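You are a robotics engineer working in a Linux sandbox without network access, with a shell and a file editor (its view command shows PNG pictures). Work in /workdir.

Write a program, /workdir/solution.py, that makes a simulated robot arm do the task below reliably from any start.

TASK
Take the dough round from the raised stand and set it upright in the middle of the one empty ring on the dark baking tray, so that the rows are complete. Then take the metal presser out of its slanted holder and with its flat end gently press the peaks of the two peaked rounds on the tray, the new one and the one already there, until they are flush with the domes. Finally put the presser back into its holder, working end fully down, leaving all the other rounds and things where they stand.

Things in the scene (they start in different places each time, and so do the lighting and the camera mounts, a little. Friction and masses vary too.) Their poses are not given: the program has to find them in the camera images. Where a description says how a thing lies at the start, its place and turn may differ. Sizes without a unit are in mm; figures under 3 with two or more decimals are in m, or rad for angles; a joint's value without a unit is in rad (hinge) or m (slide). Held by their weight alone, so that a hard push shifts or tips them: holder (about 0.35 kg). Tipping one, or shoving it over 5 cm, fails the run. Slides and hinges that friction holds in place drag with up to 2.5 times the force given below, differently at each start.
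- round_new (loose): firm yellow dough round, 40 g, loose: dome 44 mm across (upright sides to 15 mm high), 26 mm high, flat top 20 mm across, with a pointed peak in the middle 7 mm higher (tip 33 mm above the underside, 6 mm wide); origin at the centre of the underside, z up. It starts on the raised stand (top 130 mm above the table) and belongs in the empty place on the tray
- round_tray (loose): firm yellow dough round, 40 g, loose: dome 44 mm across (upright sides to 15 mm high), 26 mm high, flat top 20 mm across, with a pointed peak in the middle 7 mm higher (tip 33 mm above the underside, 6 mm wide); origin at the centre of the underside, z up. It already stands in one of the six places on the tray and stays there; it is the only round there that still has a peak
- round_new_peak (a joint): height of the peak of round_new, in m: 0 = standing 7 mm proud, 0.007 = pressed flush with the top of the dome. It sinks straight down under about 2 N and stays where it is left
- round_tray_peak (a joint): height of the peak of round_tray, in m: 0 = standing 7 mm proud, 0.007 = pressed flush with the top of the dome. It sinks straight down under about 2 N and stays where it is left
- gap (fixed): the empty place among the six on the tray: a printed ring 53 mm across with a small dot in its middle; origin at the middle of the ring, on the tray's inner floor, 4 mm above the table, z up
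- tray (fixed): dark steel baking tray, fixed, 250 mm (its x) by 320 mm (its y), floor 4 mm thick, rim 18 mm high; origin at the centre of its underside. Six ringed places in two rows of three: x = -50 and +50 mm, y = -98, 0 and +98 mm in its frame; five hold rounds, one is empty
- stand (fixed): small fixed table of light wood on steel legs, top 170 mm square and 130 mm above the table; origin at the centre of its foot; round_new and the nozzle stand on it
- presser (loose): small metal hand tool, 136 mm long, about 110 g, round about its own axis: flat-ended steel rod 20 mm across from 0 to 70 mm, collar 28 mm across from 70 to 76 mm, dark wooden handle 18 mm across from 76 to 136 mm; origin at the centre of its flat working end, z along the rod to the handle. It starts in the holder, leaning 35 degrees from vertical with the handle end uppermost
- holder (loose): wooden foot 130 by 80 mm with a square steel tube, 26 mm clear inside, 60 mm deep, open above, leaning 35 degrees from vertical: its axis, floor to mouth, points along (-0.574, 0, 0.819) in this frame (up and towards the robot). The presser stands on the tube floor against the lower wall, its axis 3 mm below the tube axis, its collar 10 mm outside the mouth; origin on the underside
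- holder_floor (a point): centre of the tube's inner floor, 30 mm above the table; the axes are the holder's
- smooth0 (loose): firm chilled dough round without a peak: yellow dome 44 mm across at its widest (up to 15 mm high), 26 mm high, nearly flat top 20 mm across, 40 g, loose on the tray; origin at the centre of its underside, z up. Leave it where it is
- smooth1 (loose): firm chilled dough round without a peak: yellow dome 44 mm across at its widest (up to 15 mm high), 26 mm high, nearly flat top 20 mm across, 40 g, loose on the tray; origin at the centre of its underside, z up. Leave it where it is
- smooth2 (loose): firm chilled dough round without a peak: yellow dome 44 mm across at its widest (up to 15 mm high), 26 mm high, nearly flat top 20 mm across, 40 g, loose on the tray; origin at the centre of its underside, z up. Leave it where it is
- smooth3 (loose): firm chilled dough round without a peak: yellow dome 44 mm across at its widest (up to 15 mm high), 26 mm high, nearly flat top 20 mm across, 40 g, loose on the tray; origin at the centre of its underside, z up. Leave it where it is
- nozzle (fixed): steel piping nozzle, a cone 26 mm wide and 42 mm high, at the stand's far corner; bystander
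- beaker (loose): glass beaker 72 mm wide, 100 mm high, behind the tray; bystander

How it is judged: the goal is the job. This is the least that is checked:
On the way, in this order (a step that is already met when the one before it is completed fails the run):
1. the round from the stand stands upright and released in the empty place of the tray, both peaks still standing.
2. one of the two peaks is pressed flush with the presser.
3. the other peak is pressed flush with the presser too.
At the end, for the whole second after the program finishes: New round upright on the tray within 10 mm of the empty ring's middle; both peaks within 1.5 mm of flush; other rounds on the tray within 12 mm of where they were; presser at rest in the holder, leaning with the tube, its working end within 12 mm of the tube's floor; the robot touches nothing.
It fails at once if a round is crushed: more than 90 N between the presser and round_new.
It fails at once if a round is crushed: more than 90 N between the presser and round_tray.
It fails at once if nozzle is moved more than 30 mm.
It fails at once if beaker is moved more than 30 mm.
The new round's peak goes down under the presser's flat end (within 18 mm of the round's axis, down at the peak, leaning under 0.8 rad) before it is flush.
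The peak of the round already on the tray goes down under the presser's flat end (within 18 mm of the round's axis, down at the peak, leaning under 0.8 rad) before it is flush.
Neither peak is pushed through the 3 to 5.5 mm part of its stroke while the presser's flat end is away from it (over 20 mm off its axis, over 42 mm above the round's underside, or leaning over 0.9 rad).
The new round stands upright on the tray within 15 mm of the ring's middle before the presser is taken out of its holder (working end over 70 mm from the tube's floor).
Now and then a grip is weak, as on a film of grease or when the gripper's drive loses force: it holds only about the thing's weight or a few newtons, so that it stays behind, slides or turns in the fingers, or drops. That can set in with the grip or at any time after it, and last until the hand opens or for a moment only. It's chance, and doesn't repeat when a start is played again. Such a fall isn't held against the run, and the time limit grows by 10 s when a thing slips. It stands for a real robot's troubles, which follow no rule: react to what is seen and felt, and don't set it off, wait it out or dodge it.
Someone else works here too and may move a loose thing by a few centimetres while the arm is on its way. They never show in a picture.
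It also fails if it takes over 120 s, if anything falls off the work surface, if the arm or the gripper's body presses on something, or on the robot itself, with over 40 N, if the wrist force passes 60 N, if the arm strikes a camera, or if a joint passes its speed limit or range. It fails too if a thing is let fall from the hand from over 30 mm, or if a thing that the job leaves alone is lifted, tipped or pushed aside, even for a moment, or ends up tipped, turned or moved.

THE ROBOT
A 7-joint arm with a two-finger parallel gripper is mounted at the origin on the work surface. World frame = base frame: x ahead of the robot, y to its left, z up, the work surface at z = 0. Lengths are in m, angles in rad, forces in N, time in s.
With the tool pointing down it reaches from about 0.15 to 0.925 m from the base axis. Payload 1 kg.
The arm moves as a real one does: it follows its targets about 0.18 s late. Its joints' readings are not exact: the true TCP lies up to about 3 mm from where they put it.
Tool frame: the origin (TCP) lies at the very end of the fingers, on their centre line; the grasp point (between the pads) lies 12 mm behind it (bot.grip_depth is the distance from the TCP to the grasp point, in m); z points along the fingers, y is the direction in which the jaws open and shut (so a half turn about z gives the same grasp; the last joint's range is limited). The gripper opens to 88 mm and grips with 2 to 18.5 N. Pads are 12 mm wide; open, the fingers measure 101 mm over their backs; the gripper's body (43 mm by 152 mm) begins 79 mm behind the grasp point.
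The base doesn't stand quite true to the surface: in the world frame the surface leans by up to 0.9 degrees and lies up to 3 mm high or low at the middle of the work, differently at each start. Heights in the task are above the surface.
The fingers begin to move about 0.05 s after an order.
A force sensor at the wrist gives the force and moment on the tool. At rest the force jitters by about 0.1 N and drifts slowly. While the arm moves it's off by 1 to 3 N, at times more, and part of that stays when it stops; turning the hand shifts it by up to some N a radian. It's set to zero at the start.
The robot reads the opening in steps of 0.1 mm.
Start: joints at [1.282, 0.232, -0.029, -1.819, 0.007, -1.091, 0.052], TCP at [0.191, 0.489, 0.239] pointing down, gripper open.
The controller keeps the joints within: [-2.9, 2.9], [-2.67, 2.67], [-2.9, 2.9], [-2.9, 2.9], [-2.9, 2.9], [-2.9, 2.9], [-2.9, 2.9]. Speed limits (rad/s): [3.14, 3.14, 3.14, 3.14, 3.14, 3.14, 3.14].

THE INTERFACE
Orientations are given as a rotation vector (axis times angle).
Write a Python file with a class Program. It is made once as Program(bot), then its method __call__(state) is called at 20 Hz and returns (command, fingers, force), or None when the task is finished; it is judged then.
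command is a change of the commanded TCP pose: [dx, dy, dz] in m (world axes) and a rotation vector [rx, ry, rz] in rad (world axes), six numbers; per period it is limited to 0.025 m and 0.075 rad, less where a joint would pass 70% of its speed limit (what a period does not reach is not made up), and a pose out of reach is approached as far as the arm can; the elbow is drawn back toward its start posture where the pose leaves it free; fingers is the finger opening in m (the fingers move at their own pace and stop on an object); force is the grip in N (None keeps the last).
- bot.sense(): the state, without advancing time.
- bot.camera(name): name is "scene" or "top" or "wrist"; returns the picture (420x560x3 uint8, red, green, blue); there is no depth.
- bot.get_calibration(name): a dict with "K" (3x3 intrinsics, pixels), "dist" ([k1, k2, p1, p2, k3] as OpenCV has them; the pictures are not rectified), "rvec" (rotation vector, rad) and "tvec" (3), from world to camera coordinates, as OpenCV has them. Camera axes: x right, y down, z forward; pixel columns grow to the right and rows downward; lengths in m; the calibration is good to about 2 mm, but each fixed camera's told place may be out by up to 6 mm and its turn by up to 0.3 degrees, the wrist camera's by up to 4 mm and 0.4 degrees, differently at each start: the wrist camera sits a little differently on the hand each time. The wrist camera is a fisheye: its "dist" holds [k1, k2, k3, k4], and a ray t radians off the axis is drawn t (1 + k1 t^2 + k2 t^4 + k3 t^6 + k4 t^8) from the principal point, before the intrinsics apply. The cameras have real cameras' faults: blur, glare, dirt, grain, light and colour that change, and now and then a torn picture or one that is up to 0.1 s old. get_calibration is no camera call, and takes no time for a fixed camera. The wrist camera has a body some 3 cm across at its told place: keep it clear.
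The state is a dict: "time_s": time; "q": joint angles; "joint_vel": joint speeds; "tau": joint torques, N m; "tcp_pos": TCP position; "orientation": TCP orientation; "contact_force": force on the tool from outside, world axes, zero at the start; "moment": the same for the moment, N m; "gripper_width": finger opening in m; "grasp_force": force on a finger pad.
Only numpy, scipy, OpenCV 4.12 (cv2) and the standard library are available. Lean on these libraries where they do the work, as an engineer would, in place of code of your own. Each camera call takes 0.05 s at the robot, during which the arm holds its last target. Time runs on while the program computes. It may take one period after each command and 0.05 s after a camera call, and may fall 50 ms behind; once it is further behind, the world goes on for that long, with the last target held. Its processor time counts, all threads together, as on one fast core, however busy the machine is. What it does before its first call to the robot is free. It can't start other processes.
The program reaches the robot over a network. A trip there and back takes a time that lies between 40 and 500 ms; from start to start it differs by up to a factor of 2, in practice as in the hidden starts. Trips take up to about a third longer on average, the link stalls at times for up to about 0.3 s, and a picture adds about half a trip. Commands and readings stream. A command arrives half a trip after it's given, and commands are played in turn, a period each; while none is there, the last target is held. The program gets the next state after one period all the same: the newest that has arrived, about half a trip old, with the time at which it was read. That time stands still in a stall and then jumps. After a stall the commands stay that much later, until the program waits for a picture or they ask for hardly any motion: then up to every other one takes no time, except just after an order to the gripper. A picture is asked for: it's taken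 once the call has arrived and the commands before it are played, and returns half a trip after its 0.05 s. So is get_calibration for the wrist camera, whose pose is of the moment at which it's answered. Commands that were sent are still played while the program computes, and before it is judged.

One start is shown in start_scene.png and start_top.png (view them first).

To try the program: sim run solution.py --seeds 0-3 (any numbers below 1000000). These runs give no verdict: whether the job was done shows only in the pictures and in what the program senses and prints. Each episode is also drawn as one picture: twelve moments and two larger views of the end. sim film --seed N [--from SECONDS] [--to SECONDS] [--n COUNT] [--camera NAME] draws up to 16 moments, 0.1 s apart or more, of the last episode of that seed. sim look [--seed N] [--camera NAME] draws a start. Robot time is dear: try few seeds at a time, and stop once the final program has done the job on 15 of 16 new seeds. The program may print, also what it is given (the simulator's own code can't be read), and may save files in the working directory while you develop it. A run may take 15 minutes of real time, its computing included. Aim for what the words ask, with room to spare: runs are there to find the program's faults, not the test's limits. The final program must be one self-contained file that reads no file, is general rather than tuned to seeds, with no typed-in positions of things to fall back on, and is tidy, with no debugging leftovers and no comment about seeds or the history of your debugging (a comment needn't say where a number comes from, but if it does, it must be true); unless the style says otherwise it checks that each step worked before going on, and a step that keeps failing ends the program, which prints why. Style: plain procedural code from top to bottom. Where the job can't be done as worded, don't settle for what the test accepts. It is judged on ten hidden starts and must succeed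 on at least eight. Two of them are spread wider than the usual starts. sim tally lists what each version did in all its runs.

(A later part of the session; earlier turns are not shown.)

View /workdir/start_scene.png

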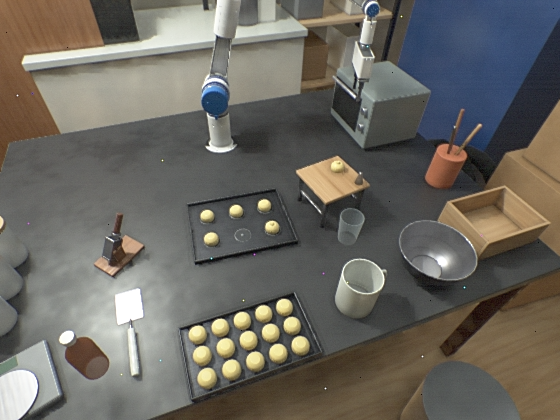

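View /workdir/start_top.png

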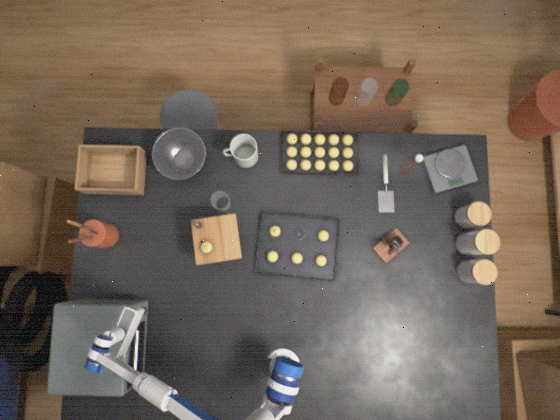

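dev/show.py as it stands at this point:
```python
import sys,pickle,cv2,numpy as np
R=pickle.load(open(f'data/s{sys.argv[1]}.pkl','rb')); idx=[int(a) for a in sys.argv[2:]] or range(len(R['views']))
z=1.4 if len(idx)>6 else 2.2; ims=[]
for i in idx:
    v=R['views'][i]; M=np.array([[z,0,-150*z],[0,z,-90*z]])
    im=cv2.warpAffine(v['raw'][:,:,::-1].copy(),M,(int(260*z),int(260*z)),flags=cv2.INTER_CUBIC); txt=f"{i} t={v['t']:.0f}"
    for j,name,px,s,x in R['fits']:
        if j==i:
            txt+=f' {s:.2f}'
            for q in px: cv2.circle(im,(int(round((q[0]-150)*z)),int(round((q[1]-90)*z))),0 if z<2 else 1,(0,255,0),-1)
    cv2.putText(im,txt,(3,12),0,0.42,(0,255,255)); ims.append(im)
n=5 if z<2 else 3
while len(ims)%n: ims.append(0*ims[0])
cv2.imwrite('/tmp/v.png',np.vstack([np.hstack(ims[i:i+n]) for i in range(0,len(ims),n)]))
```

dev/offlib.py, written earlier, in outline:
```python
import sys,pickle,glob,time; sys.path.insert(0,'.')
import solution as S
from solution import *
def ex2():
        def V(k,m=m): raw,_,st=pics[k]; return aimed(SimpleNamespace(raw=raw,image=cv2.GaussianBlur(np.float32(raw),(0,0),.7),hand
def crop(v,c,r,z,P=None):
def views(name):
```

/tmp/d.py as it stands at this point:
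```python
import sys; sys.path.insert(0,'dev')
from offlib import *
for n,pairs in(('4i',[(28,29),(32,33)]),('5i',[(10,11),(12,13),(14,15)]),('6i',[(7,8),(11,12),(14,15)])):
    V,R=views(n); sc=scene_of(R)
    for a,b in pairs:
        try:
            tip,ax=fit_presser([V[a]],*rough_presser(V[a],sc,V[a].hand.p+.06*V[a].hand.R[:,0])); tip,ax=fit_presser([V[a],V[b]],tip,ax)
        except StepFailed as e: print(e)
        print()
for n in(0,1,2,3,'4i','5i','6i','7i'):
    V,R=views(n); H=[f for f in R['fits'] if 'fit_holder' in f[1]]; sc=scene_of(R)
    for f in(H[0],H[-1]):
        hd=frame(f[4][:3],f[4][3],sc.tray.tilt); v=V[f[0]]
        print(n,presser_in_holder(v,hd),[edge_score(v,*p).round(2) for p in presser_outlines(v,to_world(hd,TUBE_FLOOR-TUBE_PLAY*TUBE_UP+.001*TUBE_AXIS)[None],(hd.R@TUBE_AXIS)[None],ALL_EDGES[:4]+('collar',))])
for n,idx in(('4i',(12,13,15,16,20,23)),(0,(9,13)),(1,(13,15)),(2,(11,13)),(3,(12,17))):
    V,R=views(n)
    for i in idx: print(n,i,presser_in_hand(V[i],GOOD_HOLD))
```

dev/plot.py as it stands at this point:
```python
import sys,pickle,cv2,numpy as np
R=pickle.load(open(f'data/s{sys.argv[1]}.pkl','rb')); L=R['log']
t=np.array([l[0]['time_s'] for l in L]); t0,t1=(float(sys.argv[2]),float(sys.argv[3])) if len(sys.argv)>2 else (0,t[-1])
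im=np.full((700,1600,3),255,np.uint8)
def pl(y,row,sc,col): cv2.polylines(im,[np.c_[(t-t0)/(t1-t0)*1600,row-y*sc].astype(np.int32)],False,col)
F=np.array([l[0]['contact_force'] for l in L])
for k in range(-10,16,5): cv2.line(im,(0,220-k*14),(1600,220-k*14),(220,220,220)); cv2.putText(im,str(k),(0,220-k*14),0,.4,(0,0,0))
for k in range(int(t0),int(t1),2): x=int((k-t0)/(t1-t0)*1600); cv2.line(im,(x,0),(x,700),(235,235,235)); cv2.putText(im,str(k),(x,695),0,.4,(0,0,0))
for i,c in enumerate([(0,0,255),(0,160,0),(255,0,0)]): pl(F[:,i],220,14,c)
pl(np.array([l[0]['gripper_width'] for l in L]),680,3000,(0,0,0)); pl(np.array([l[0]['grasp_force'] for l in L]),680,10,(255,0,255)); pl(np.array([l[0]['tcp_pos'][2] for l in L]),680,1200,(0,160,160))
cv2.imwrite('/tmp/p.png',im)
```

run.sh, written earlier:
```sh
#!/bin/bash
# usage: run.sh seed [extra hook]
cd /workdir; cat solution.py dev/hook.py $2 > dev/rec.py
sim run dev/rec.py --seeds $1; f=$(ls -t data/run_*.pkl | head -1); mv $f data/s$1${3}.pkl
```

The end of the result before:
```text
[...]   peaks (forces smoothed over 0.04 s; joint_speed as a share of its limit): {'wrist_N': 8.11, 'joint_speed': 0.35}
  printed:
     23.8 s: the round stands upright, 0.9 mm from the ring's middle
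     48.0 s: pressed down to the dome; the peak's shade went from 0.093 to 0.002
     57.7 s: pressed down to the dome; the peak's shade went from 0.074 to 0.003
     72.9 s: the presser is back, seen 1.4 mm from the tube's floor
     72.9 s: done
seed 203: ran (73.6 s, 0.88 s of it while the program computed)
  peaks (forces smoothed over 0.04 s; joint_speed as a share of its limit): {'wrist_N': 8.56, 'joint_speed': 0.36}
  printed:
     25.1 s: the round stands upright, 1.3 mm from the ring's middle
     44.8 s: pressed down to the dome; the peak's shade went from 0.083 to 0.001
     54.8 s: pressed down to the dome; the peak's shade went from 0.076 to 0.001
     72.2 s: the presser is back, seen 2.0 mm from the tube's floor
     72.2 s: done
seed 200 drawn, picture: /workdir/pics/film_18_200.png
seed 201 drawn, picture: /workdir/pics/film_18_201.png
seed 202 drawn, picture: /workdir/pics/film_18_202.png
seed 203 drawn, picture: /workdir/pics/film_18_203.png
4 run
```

```bash
cd /workdir; cat > dev/ends.py <<'E'
import sys,glob,cv2,numpy as np,os
ims=[]
for s in sys.argv[1:]:
    im=cv2.imread(max(glob.glob(f'pics/film_*_{s}.png'),key=os.path.getmtime))
    a=cv2.resize(im[820:1020,780:1080],(450,300),interpolation=cv2.INTER_CUBIC); b=cv2.resize(im[780:980,80:380],(450,300),interpolation=cv2.INTER_CUBIC)
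    c=np.vstack([a,b]); cv2.putText(c,s,(5,20),0,.7,(0,255,255),2); ims.append(c)
while len(ims)%4: ims.append(0*ims[0])
cv2.imwrite('/tmp/e.png',np.vstack([np.hstack(ims[i:i+4]) for i in range(0,len(ims),4)]))
E
sim run solution.py --seeds 204-207; python3 dev/ends.py $(seq 200 207); sim tally solution.py
```

View /tmp/e.png

```text
seed 204: ran (70.38 s, 0.81 s of it while the program computed)
  peaks (forces smoothed over 0.04 s; joint_speed as a share of its limit): {'wrist_N': 7.84, 'joint_speed': 0.36}
  printed:
     27.0 s: the round stands upright, 0.6 mm from the ring's middle
     45.8 s: pressed down to the dome; the peak's shade went from 0.057 to 0.002
     55.9 s: pressed down to the dome; the peak's shade went from 0.058 to 0.001
     68.9 s: the presser is back, seen 3.2 mm from the tube's floor
     68.9 s: done
seed 205: ran (76.86 s, 0.79 s of it while the program computed)
  peaks (forces smoothed over 0.04 s; joint_speed as a share of its limit): {'wrist_N': 7.67, 'joint_speed': 0.36}
  printed:
     26.3 s: the round stands upright, 0.6 mm from the ring's middle
     49.1 s: pressed down to the dome; the peak's shade went from 0.049 to 0.000
     61.0 s: pressed down to the dome; the peak's shade went from 0.059 to 0.002
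     75.4 s: the presser is back, seen -0.0 mm from the tube's floor
     75.4 s: done
seed 206: ran (97.45 s, 2.3 s of it while the program computed)
  peaks (forces smoothed over 0.04 s; joint_speed as a share of its limit): {'wrist_N': 11.08, 'joint_speed': 0.36}
  printed:
     23.2 s: the round stands upright, 1.1 mm from the ring's middle
     35.1 s: using the presser: the presser has moved in the fingers
     48.1 s: using the presser: the presser has moved in the fingers
     69.1 s: pressed down to the dome; the peak's shade went from 0.125 to 0.003
     79.4 s: pressed down to the dome; the peak's shade went from 0.131 to 0.004
     96.0 s: the presser is back, seen 2.8 mm from the tube's floor
     96.0 s: done
seed 207: ran (76.14 s, 0.46 s of it while the program computed)
  peaks (forces smoothed over 0.04 s; joint_speed as a share of its limit): {'wrist_N': 8.2, 'joint_speed': 0.36}
  printed:
     25.9 s: the round stands upright, 0.5 mm from the ring's middle
     49.1 s: pressed down to the dome; the peak's shade went from 0.022 to 0.001
     59.6 s: pressed down to the dome; the peak's shade went from 0.020 to 0.001
     74.7 s: the presser is back, seen 2.1 mm from the tube's floor
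     74.7 s: done
seed 204 drawn, picture: /workdir/pics/film_22_204.png
seed 205 drawn, picture: /workdir/pics/film_22_205.png
seed 206 drawn, picture: /workdir/pics/film_22_206.png
seed 207 drawn, picture: /workdir/pics/film_22_207.png
4 run
version 1, dev/explore1.py: 1 runs, on seeds 0; peak wrist force 0 N, highest fall 0 mm, largest shift of a thing to be left alone 0 mm
version 2, dev/explore2.py: 4 runs, on seeds 103,115,127,132; peak wrist force 19 N, highest fall 0 mm, largest shift of a thing to be left alone 0 mm
version 3, dev/rec.py: 1 runs, on seeds 0; peak wrist force 11 N, highest fall 0 mm, largest shift of a thing to be left alone 0 mm
version 4, dev/rec.py: 3 runs, on seeds 1-3; peak wrist force 12 N, highest fall 0 mm, largest shift of a thing to be left alone 0 mm
version 5, dev/rec.py: 1 runs, on seeds 4; peak wrist force 14 N, highest fall 142 mm, largest shift of a thing to be left alone 17 mm
version 6, dev/rec.py: 1 runs, on seeds 5; peak wrist force 38 N, highest fall 22 mm, largest shift of a thing to be left alone 71 mm
version 7, dev/rec.py: 1 runs, on seeds 6; peak wrist force 10 N, highest fall 0 mm, largest shift of a thing to be left alone 0 mm
version 8, dev/rec.py: 1 runs, on seeds 7; peak wrist force 9 N, highest fall 120 mm, largest shift of a thing to be left alone 0 mm
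version 9, dev/rec.py: 1 runs, on seeds 6; peak wrist force 8 N, highest fall 36 mm, largest shift of a thing to be left alone 0 mm
version 10, solution.py as it stands: 8 runs, on seeds 200-207; peak wrist force 11 N, highest fall 0 mm, largest shift of a thing to be left alone 0 mm
```

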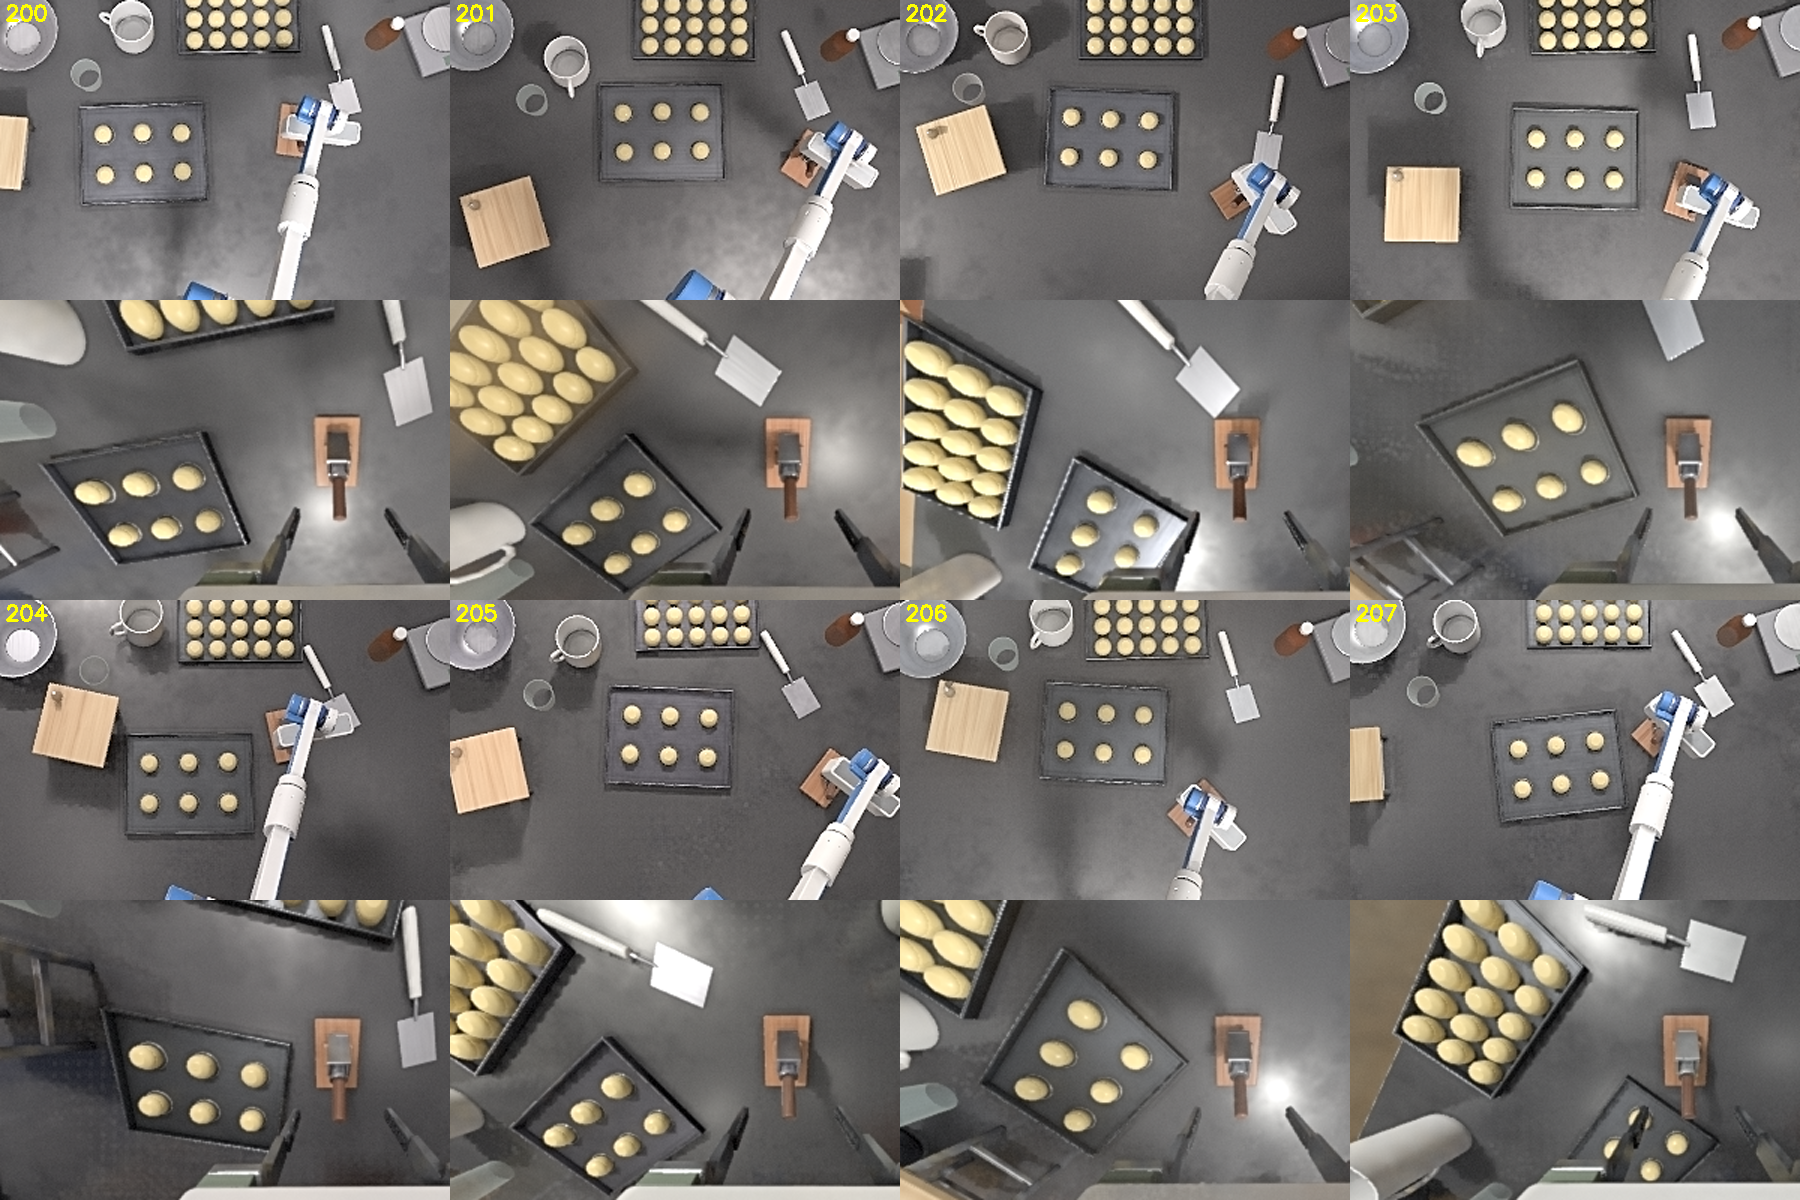

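```bash
cd /workdir; sim film --seed 206 --from 32 --to 49 --n 16 --camera wrist; cat > /tmp/h.py <<'E'

_pih = presser_in_hand
def presser_in_hand(v, e, *a):
    h = _pih(v, e, *a); print('hold', v.index, e, h); return h
E
dev/run.sh 206 /tmp/h.py; python3 dev/show.py 206 8 9 10 11 12 13; ls -t pics | head -3
```

View /tmp/v.png

```text
picture: /workdir/pics/part_0_206.png
seed 206: ran (70.33 s, 1.07 s of it while the program computed)
  peaks (forces smoothed over 0.04 s; joint_speed as a share of its limit): {'wrist_N': 7.77, 'joint_speed': 0.36}
  printed:
     22.3 s: the round stands upright, 0.4 mm from the ring's middle
    hold 8 [0.095  0.6109 0.    ] [ 0.0948  0.6109 -0.0002]
    hold 9 [0.095  0.6109 0.    ] [ 0.0945  0.6298 -0.0002]
     42.8 s: pressed down to the dome; the peak's shade went from 0.113 to 0.004
    hold 11 [0.095  0.6109 0.    ] [ 0.0944  0.6296 -0.0001]
     53.3 s: pressed down to the dome; the peak's shade went from 0.122 to 0.006
    hold 13 [0.095  0.6109 0.    ] [ 0.0948  0.6255 -0.0003]
    hold 14 [ 0.0948  0.6255 -0.0003] [ 0.0948  0.6295 -0.0006]
     68.8 s: the presser is back, seen 3.6 mm from the tube's floor
     68.8 s: done
seed 206 drawn, picture: /workdir/pics/film_23_206.png
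1 run
film_23_206.png
part_0_206.png
film_22_207.png
```

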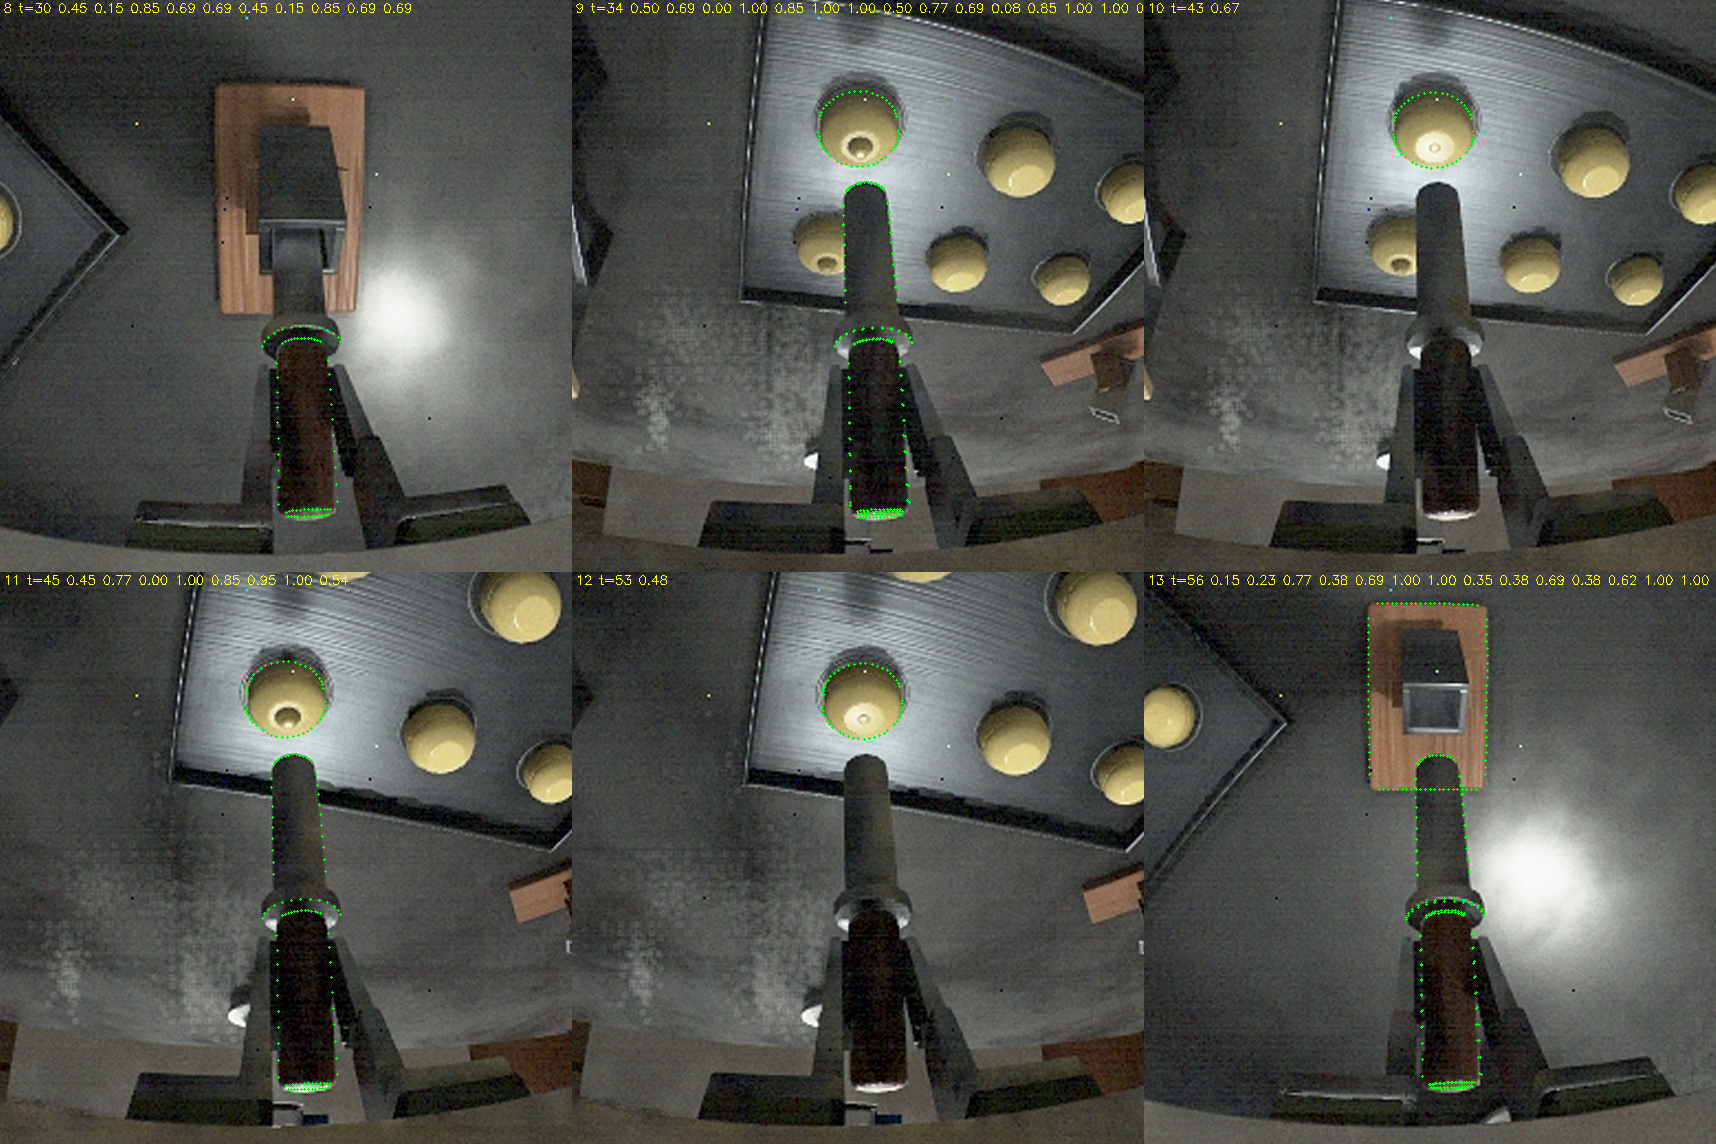

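View /workdir/pics/part_0_206.png

```bash
cd /workdir; cat > /tmp/d.py <<'E'
import sys; sys.path.insert(0,'dev')
from offlib import *
of=S.fit
def fit2(*a):
    x,s=of(*a); L.append((x,s)); return x,s
S.fit=fit2
for n in (206,0,1,2,3,'6i','7i'):
    V,R=views(n)
    for f in [f for f in R['fits'] if 'fit_round' in f[1]][-4:]:
        v=V[f[0]]; p=np.r_[f[4],scene_of(R).tray.p[2]]; out=[]
        for look in (YELLOW,DOUGH,np.array([.5,.5,-1]),np.array([0,1.,-1])):
            L=[]
            try: fit_round(v,grid_around(p,.045,.003),look)
            except StepFailed: pass
            out.append('%s %.2f'%(((L[0][0]-p[:2])*1e3).round(1),L[0][1][0]))
        print(n,f[0],' | '.join(out))
V,R=views(206)
for i in (9,11,13,14):
    L=[]; presser_in_hand(V[i],GOOD_HOLD)
    for x,s in L:
        tip,axis=held_pose(x[:,None]); print(i,x,np.round(s,1),total_score(V[i],presser_outlines(V[i],to_world(V[i].hand,tip),axis@V[i].hand.R.T,ALL_EDGES)))
E
python3 /tmp/d.py
```

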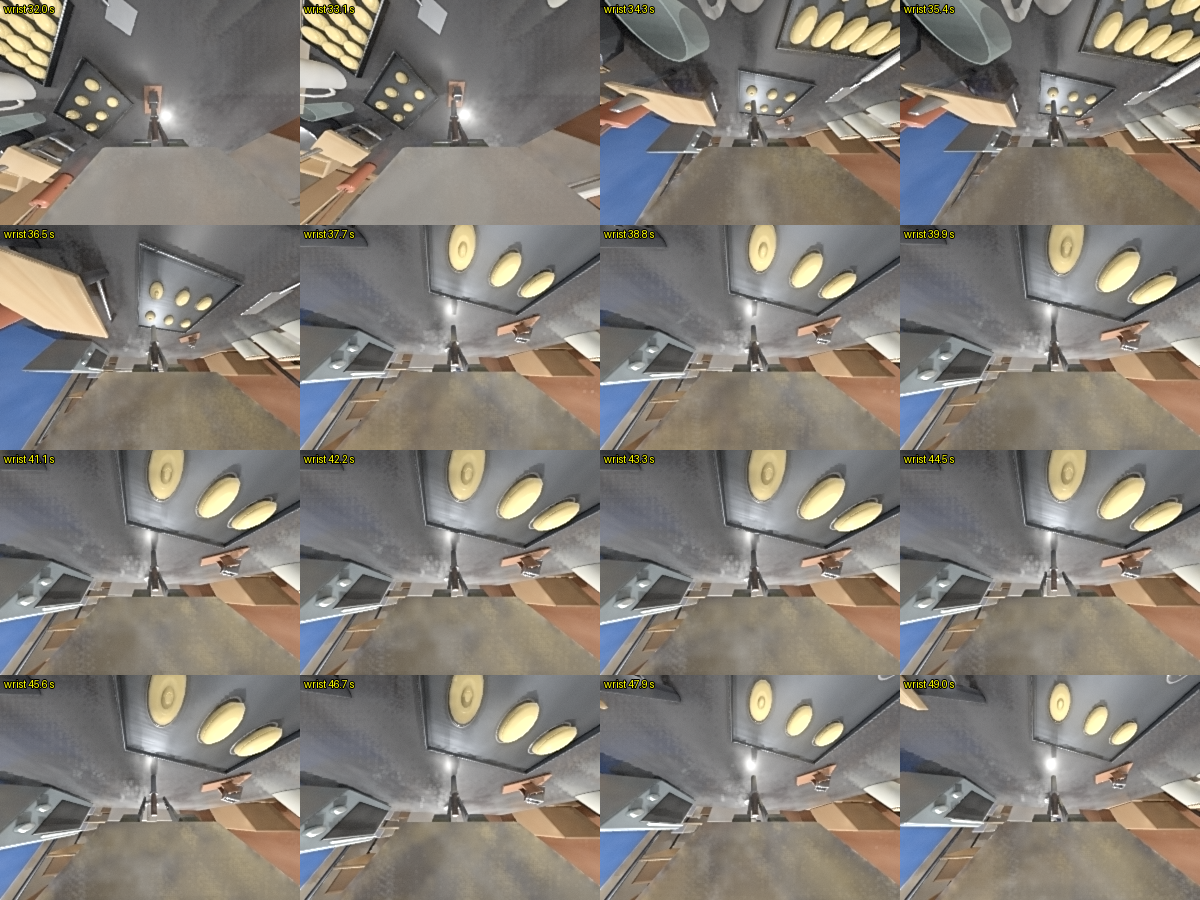

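```text
206 9 [-0.1  0. ] 0.56 | [-0.  -0.4] 0.65 | [-0.1 -0.3] 0.88 | [-0.1 -0.3] 0.77
206 10 [0.1 0.3] 0.69 | [0.2 0.4] 0.62 | [0.2 0. ] 0.92 | [0.2 0.1] 0.88
206 11 [-0.3 -0.4] 0.56 | [-0.1 -0.8] 0.71 | [-0.2 -0.7] 0.88 | [-0.2 -0.7] 0.85
206 12 [-0.4 -0.2] 0.54 | [-0.3 -0.1] 0.79 | [-0.2 -0.1] 0.98 | [-0.2 -0.1] 0.94
0 5 [0. 0.] 0.98 | [-0.2  0.5] 1.00 | [ 0. -0.] 0.77 | [-0.1  0.1] 0.96
0 5 [0. 0.] 0.92 | [-0.2  0.9] 0.90 | [-0. -0.] 0.69 | [-0.1  0.1] 0.79
0 9 [-0. -0.] 1.00 | [0.1 0. ] 0.88 | [ 0.3 -0. ] 0.71 | [ 0.2 -0. ] 0.77
0 11 [ 0.1 -0. ] 1.00 | [ 0.8 -0.5] 0.83 | [ 0.4 -0.2] 0.92 | [ 0.5 -0.2] 0.94
1 7 [-0.1  0.3] 1.00 | [-0.2  0.4] 1.00 | [-0.1  0.4] 1.00 | [-0.2  0.4] 1.00
1 7 [0.  0.1] 1.00 | [0. 0.] 0.98 | [ 0.1 -0.1] 1.00 | [ 0.1 -0. ] 1.00
1 11 [0.2 0. ] 0.98 | [ 0.5 -0. ] 0.94 | [0.5 0.1] 1.00 | [0.5 0. ] 1.00
1 13 [ 0.1 -0. ] 0.96 | [ 0.5 -0. ] 0.94 | [ 0.3 -0. ] 1.00 | [ 0.4 -0. ] 1.00
2 5 [-0.1  0. ] 1.00 | [-0.1 -0.2] 0.73 | [-0.   0.1] 1.00 | [-0.   0.1] 1.00
2 5 [0.  0.1] 0.90 | [-0.2 -0.4] 0.69 | [0. 0.] 0.90 | [ 0. -0.] 0.92
2 9 [-0.4 -0.1] 1.00 | [-0.1 -0.2] 1.00 | [-0.3 -0.1] 1.00 | [-0.2 -0.1] 1.00
2 11 [-0.1 -0. ] 1.00 | [ 0.1 -0.3] 0.88 | [-0.1  0.1] 1.00 | [ 0. -0.] 1.00
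3 5 [0. 0.] 1.00 | [-0.3 -0.3] 0.92 | [0.1 0. ] 1.00 | [-0.  0.] 1.00
3 5 [0.1 0.3] 0.94 | [-0.  -0.1] 0.98 | [0.1 0.1] 1.00 | [0.1 0. ] 1.00
3 9 [-0.3 -0. ] 1.00 | [ 0.2 -0.2] 1.00 | [-0.1 -0. ] 1.00 | [-0.  -0.1] 1.00
3 15 [ 0.1 -0. ] 0.98 | [ 0.6 -0.3] 1.00 | [ 0.3 -0. ] 1.00 | [ 0.4 -0.1] 1.00
6i 18 [-0.6 -0.3] 0.90 | [-0.4 -0.1] 0.85 | [-0.5 -0. ] 1.00 | [-0.5 -0.1] 1.00
6i 19 [-0.6 -0.3] 0.96 | [-0.5 -0.5] 0.75 | [-0.5 -0.1] 1.00 | [-0.6 -0.2] 0.96
6i 20 [-0.2 -0.1] 0.79 | [0.2 0. ] 0.71 | [-0.1 -0. ] 0.92 | [-0.  0.] 0.92
6i 21 [-0.2 -0.1] 0.85 | [ 0.2 -0.2] 0.75 | [-0.  0.] 0.96 | [0. 0.] 0.96
7i 22 [0. 0.] 1.00 | [0.1 0. ] 1.00 | [0.2 0.1] 1.00 | [0.1 0.1] 1.00
7i 23 [0.1 0. ] 1.00 | [ 0.1 -0. ] 1.00 | [0.2 0. ] 1.00 | [0.2 0. ] 1.00
7i 24 [-0.6 -0.4] 1.00 | [-0.6 -0.3] 1.00 | [-0.3 -0.1] 1.00 | [-0.4 -0.2] 1.00
7i 25 [-0.7 -0.4] 1.00 | [-0.6 -0.3] 1.00 | [-0.4 -0.2] 1.00 | [-0.5 -0.2] 1.00
9 [ 0.0945  0.6298 -0.0002] [0.5 0.7 0.  1.  0.8 1.  1. ] [7.3464]
9 [ 0.0959  0.6522 -0.0032] [0.5 0.8 0.7 0.1 0.8 1.  1. ] [9.0306]
11 [ 0.0944  0.6296 -0.0001] [0.4 0.8 0.  1.  0.8 1.  1. ] [6.8009]
13 [ 0.0948  0.6255 -0.0003] [0.2 0.2 0.8 0.4 0.7 1.  1. ] [7.8092]
13 [ 0.0954  0.6503 -0.0031] [0.4 0.4 0.7 0.4 0.6 1.  1. ] [8.383]
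14 [ 0.0948  0.6256 -0.0002] [0.3 0.  1.  0.8 0.7 1.  0.8] [7.777]
14 [ 0.0954  0.6543 -0.0033] [0.6 0.2 0.9 0.8 0.6 1.  0.8] [8.3336]
```

```bash
cd /workdir; cat > /tmp/d.py <<'E'
import sys; sys.path.insert(0,'dev')
from offlib import *
ims=[]
for n in (206,'6i','7i'):
    V,R=views(n); H=[f for f in R['fits'] if 'fit_holder' in f[1]]; sc=scene_of(R); row=[]
    z=H[1][4][2]
    for f in(H[0],H[-1]):
        v=V[f[0]]; hd=fit_holder(v,frame([*f[4][:2],z],f[4][3],sc.tray.tilt),True); print(n,hd.p,round(hd.yaw,4),f[4][2].round(4),presser_in_holder(v,hd))
        row.append(crop(v,project(v,to_world(hd,TUBE_FLOOR+.09*TUBE_AXIS)),42,5)[:,90:330])
    ims.append(np.hstack(row))
cv2.imwrite('/tmp/v.png',np.hstack(ims))
E
python3 /tmp/d.py; python3 dev/plot.py 206 58 69
```

View /tmp/v.png

View /tmp/p.png

```text
206 [ 0.3852 -0.2478  0.0061] -0.8364 0.0077 0.0016987540056596635
206 [ 0.386  -0.249   0.0061] -0.8403 0.0065 0.0037874613475456374
6i [ 0.5977 -0.2905  0.0121] -0.5258 0.0125 -0.00034153000650058793
6i [ 0.5997 -0.2918  0.012 ] -0.5285 0.0119 0.0019490770806209656
7i [ 0.5189 -0.2387  0.0083] -0.3881 0.0097 0.0004862098197043973
7i [ 0.5197 -0.2391  0.0084] -0.3907 0.009 0.0023449287787915343
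```

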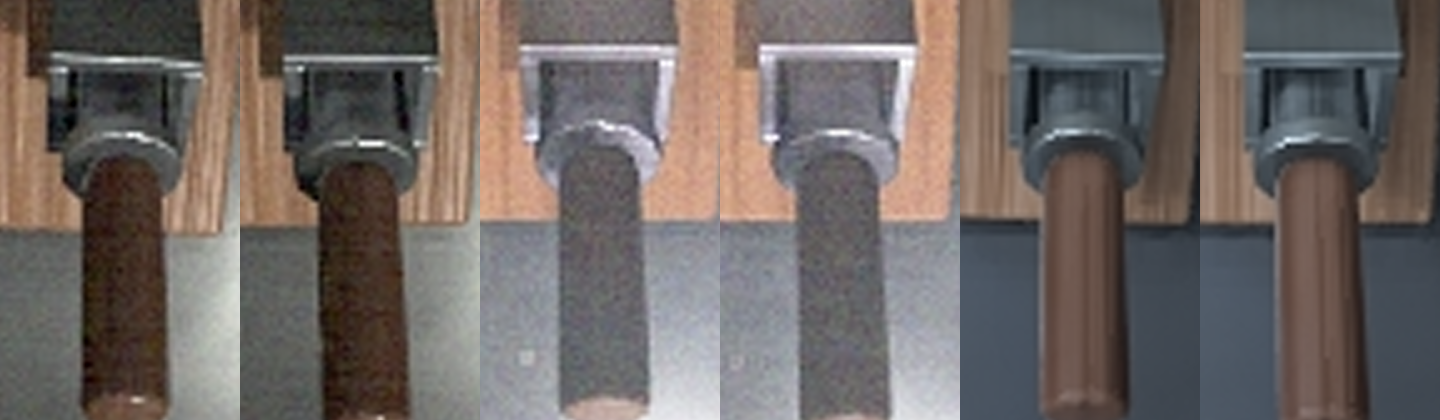

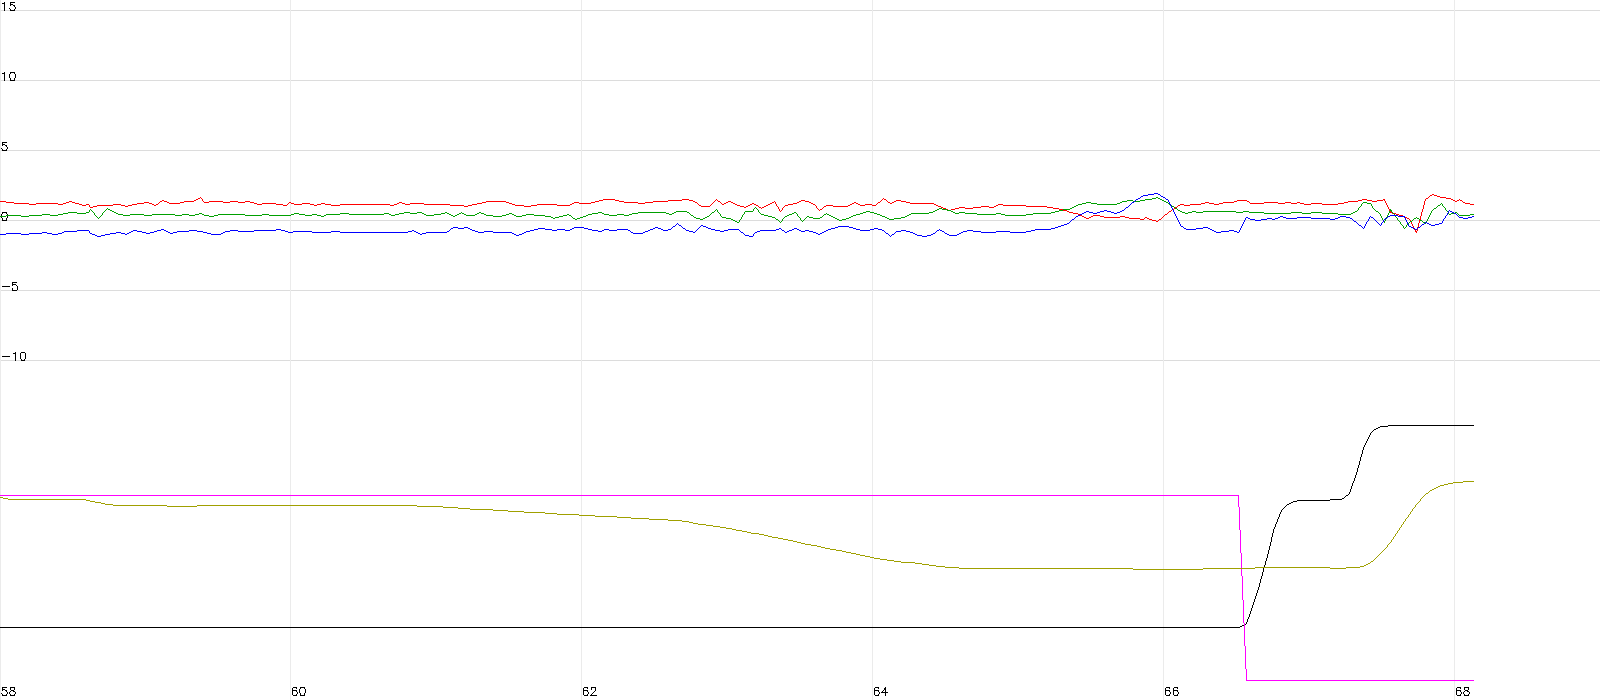

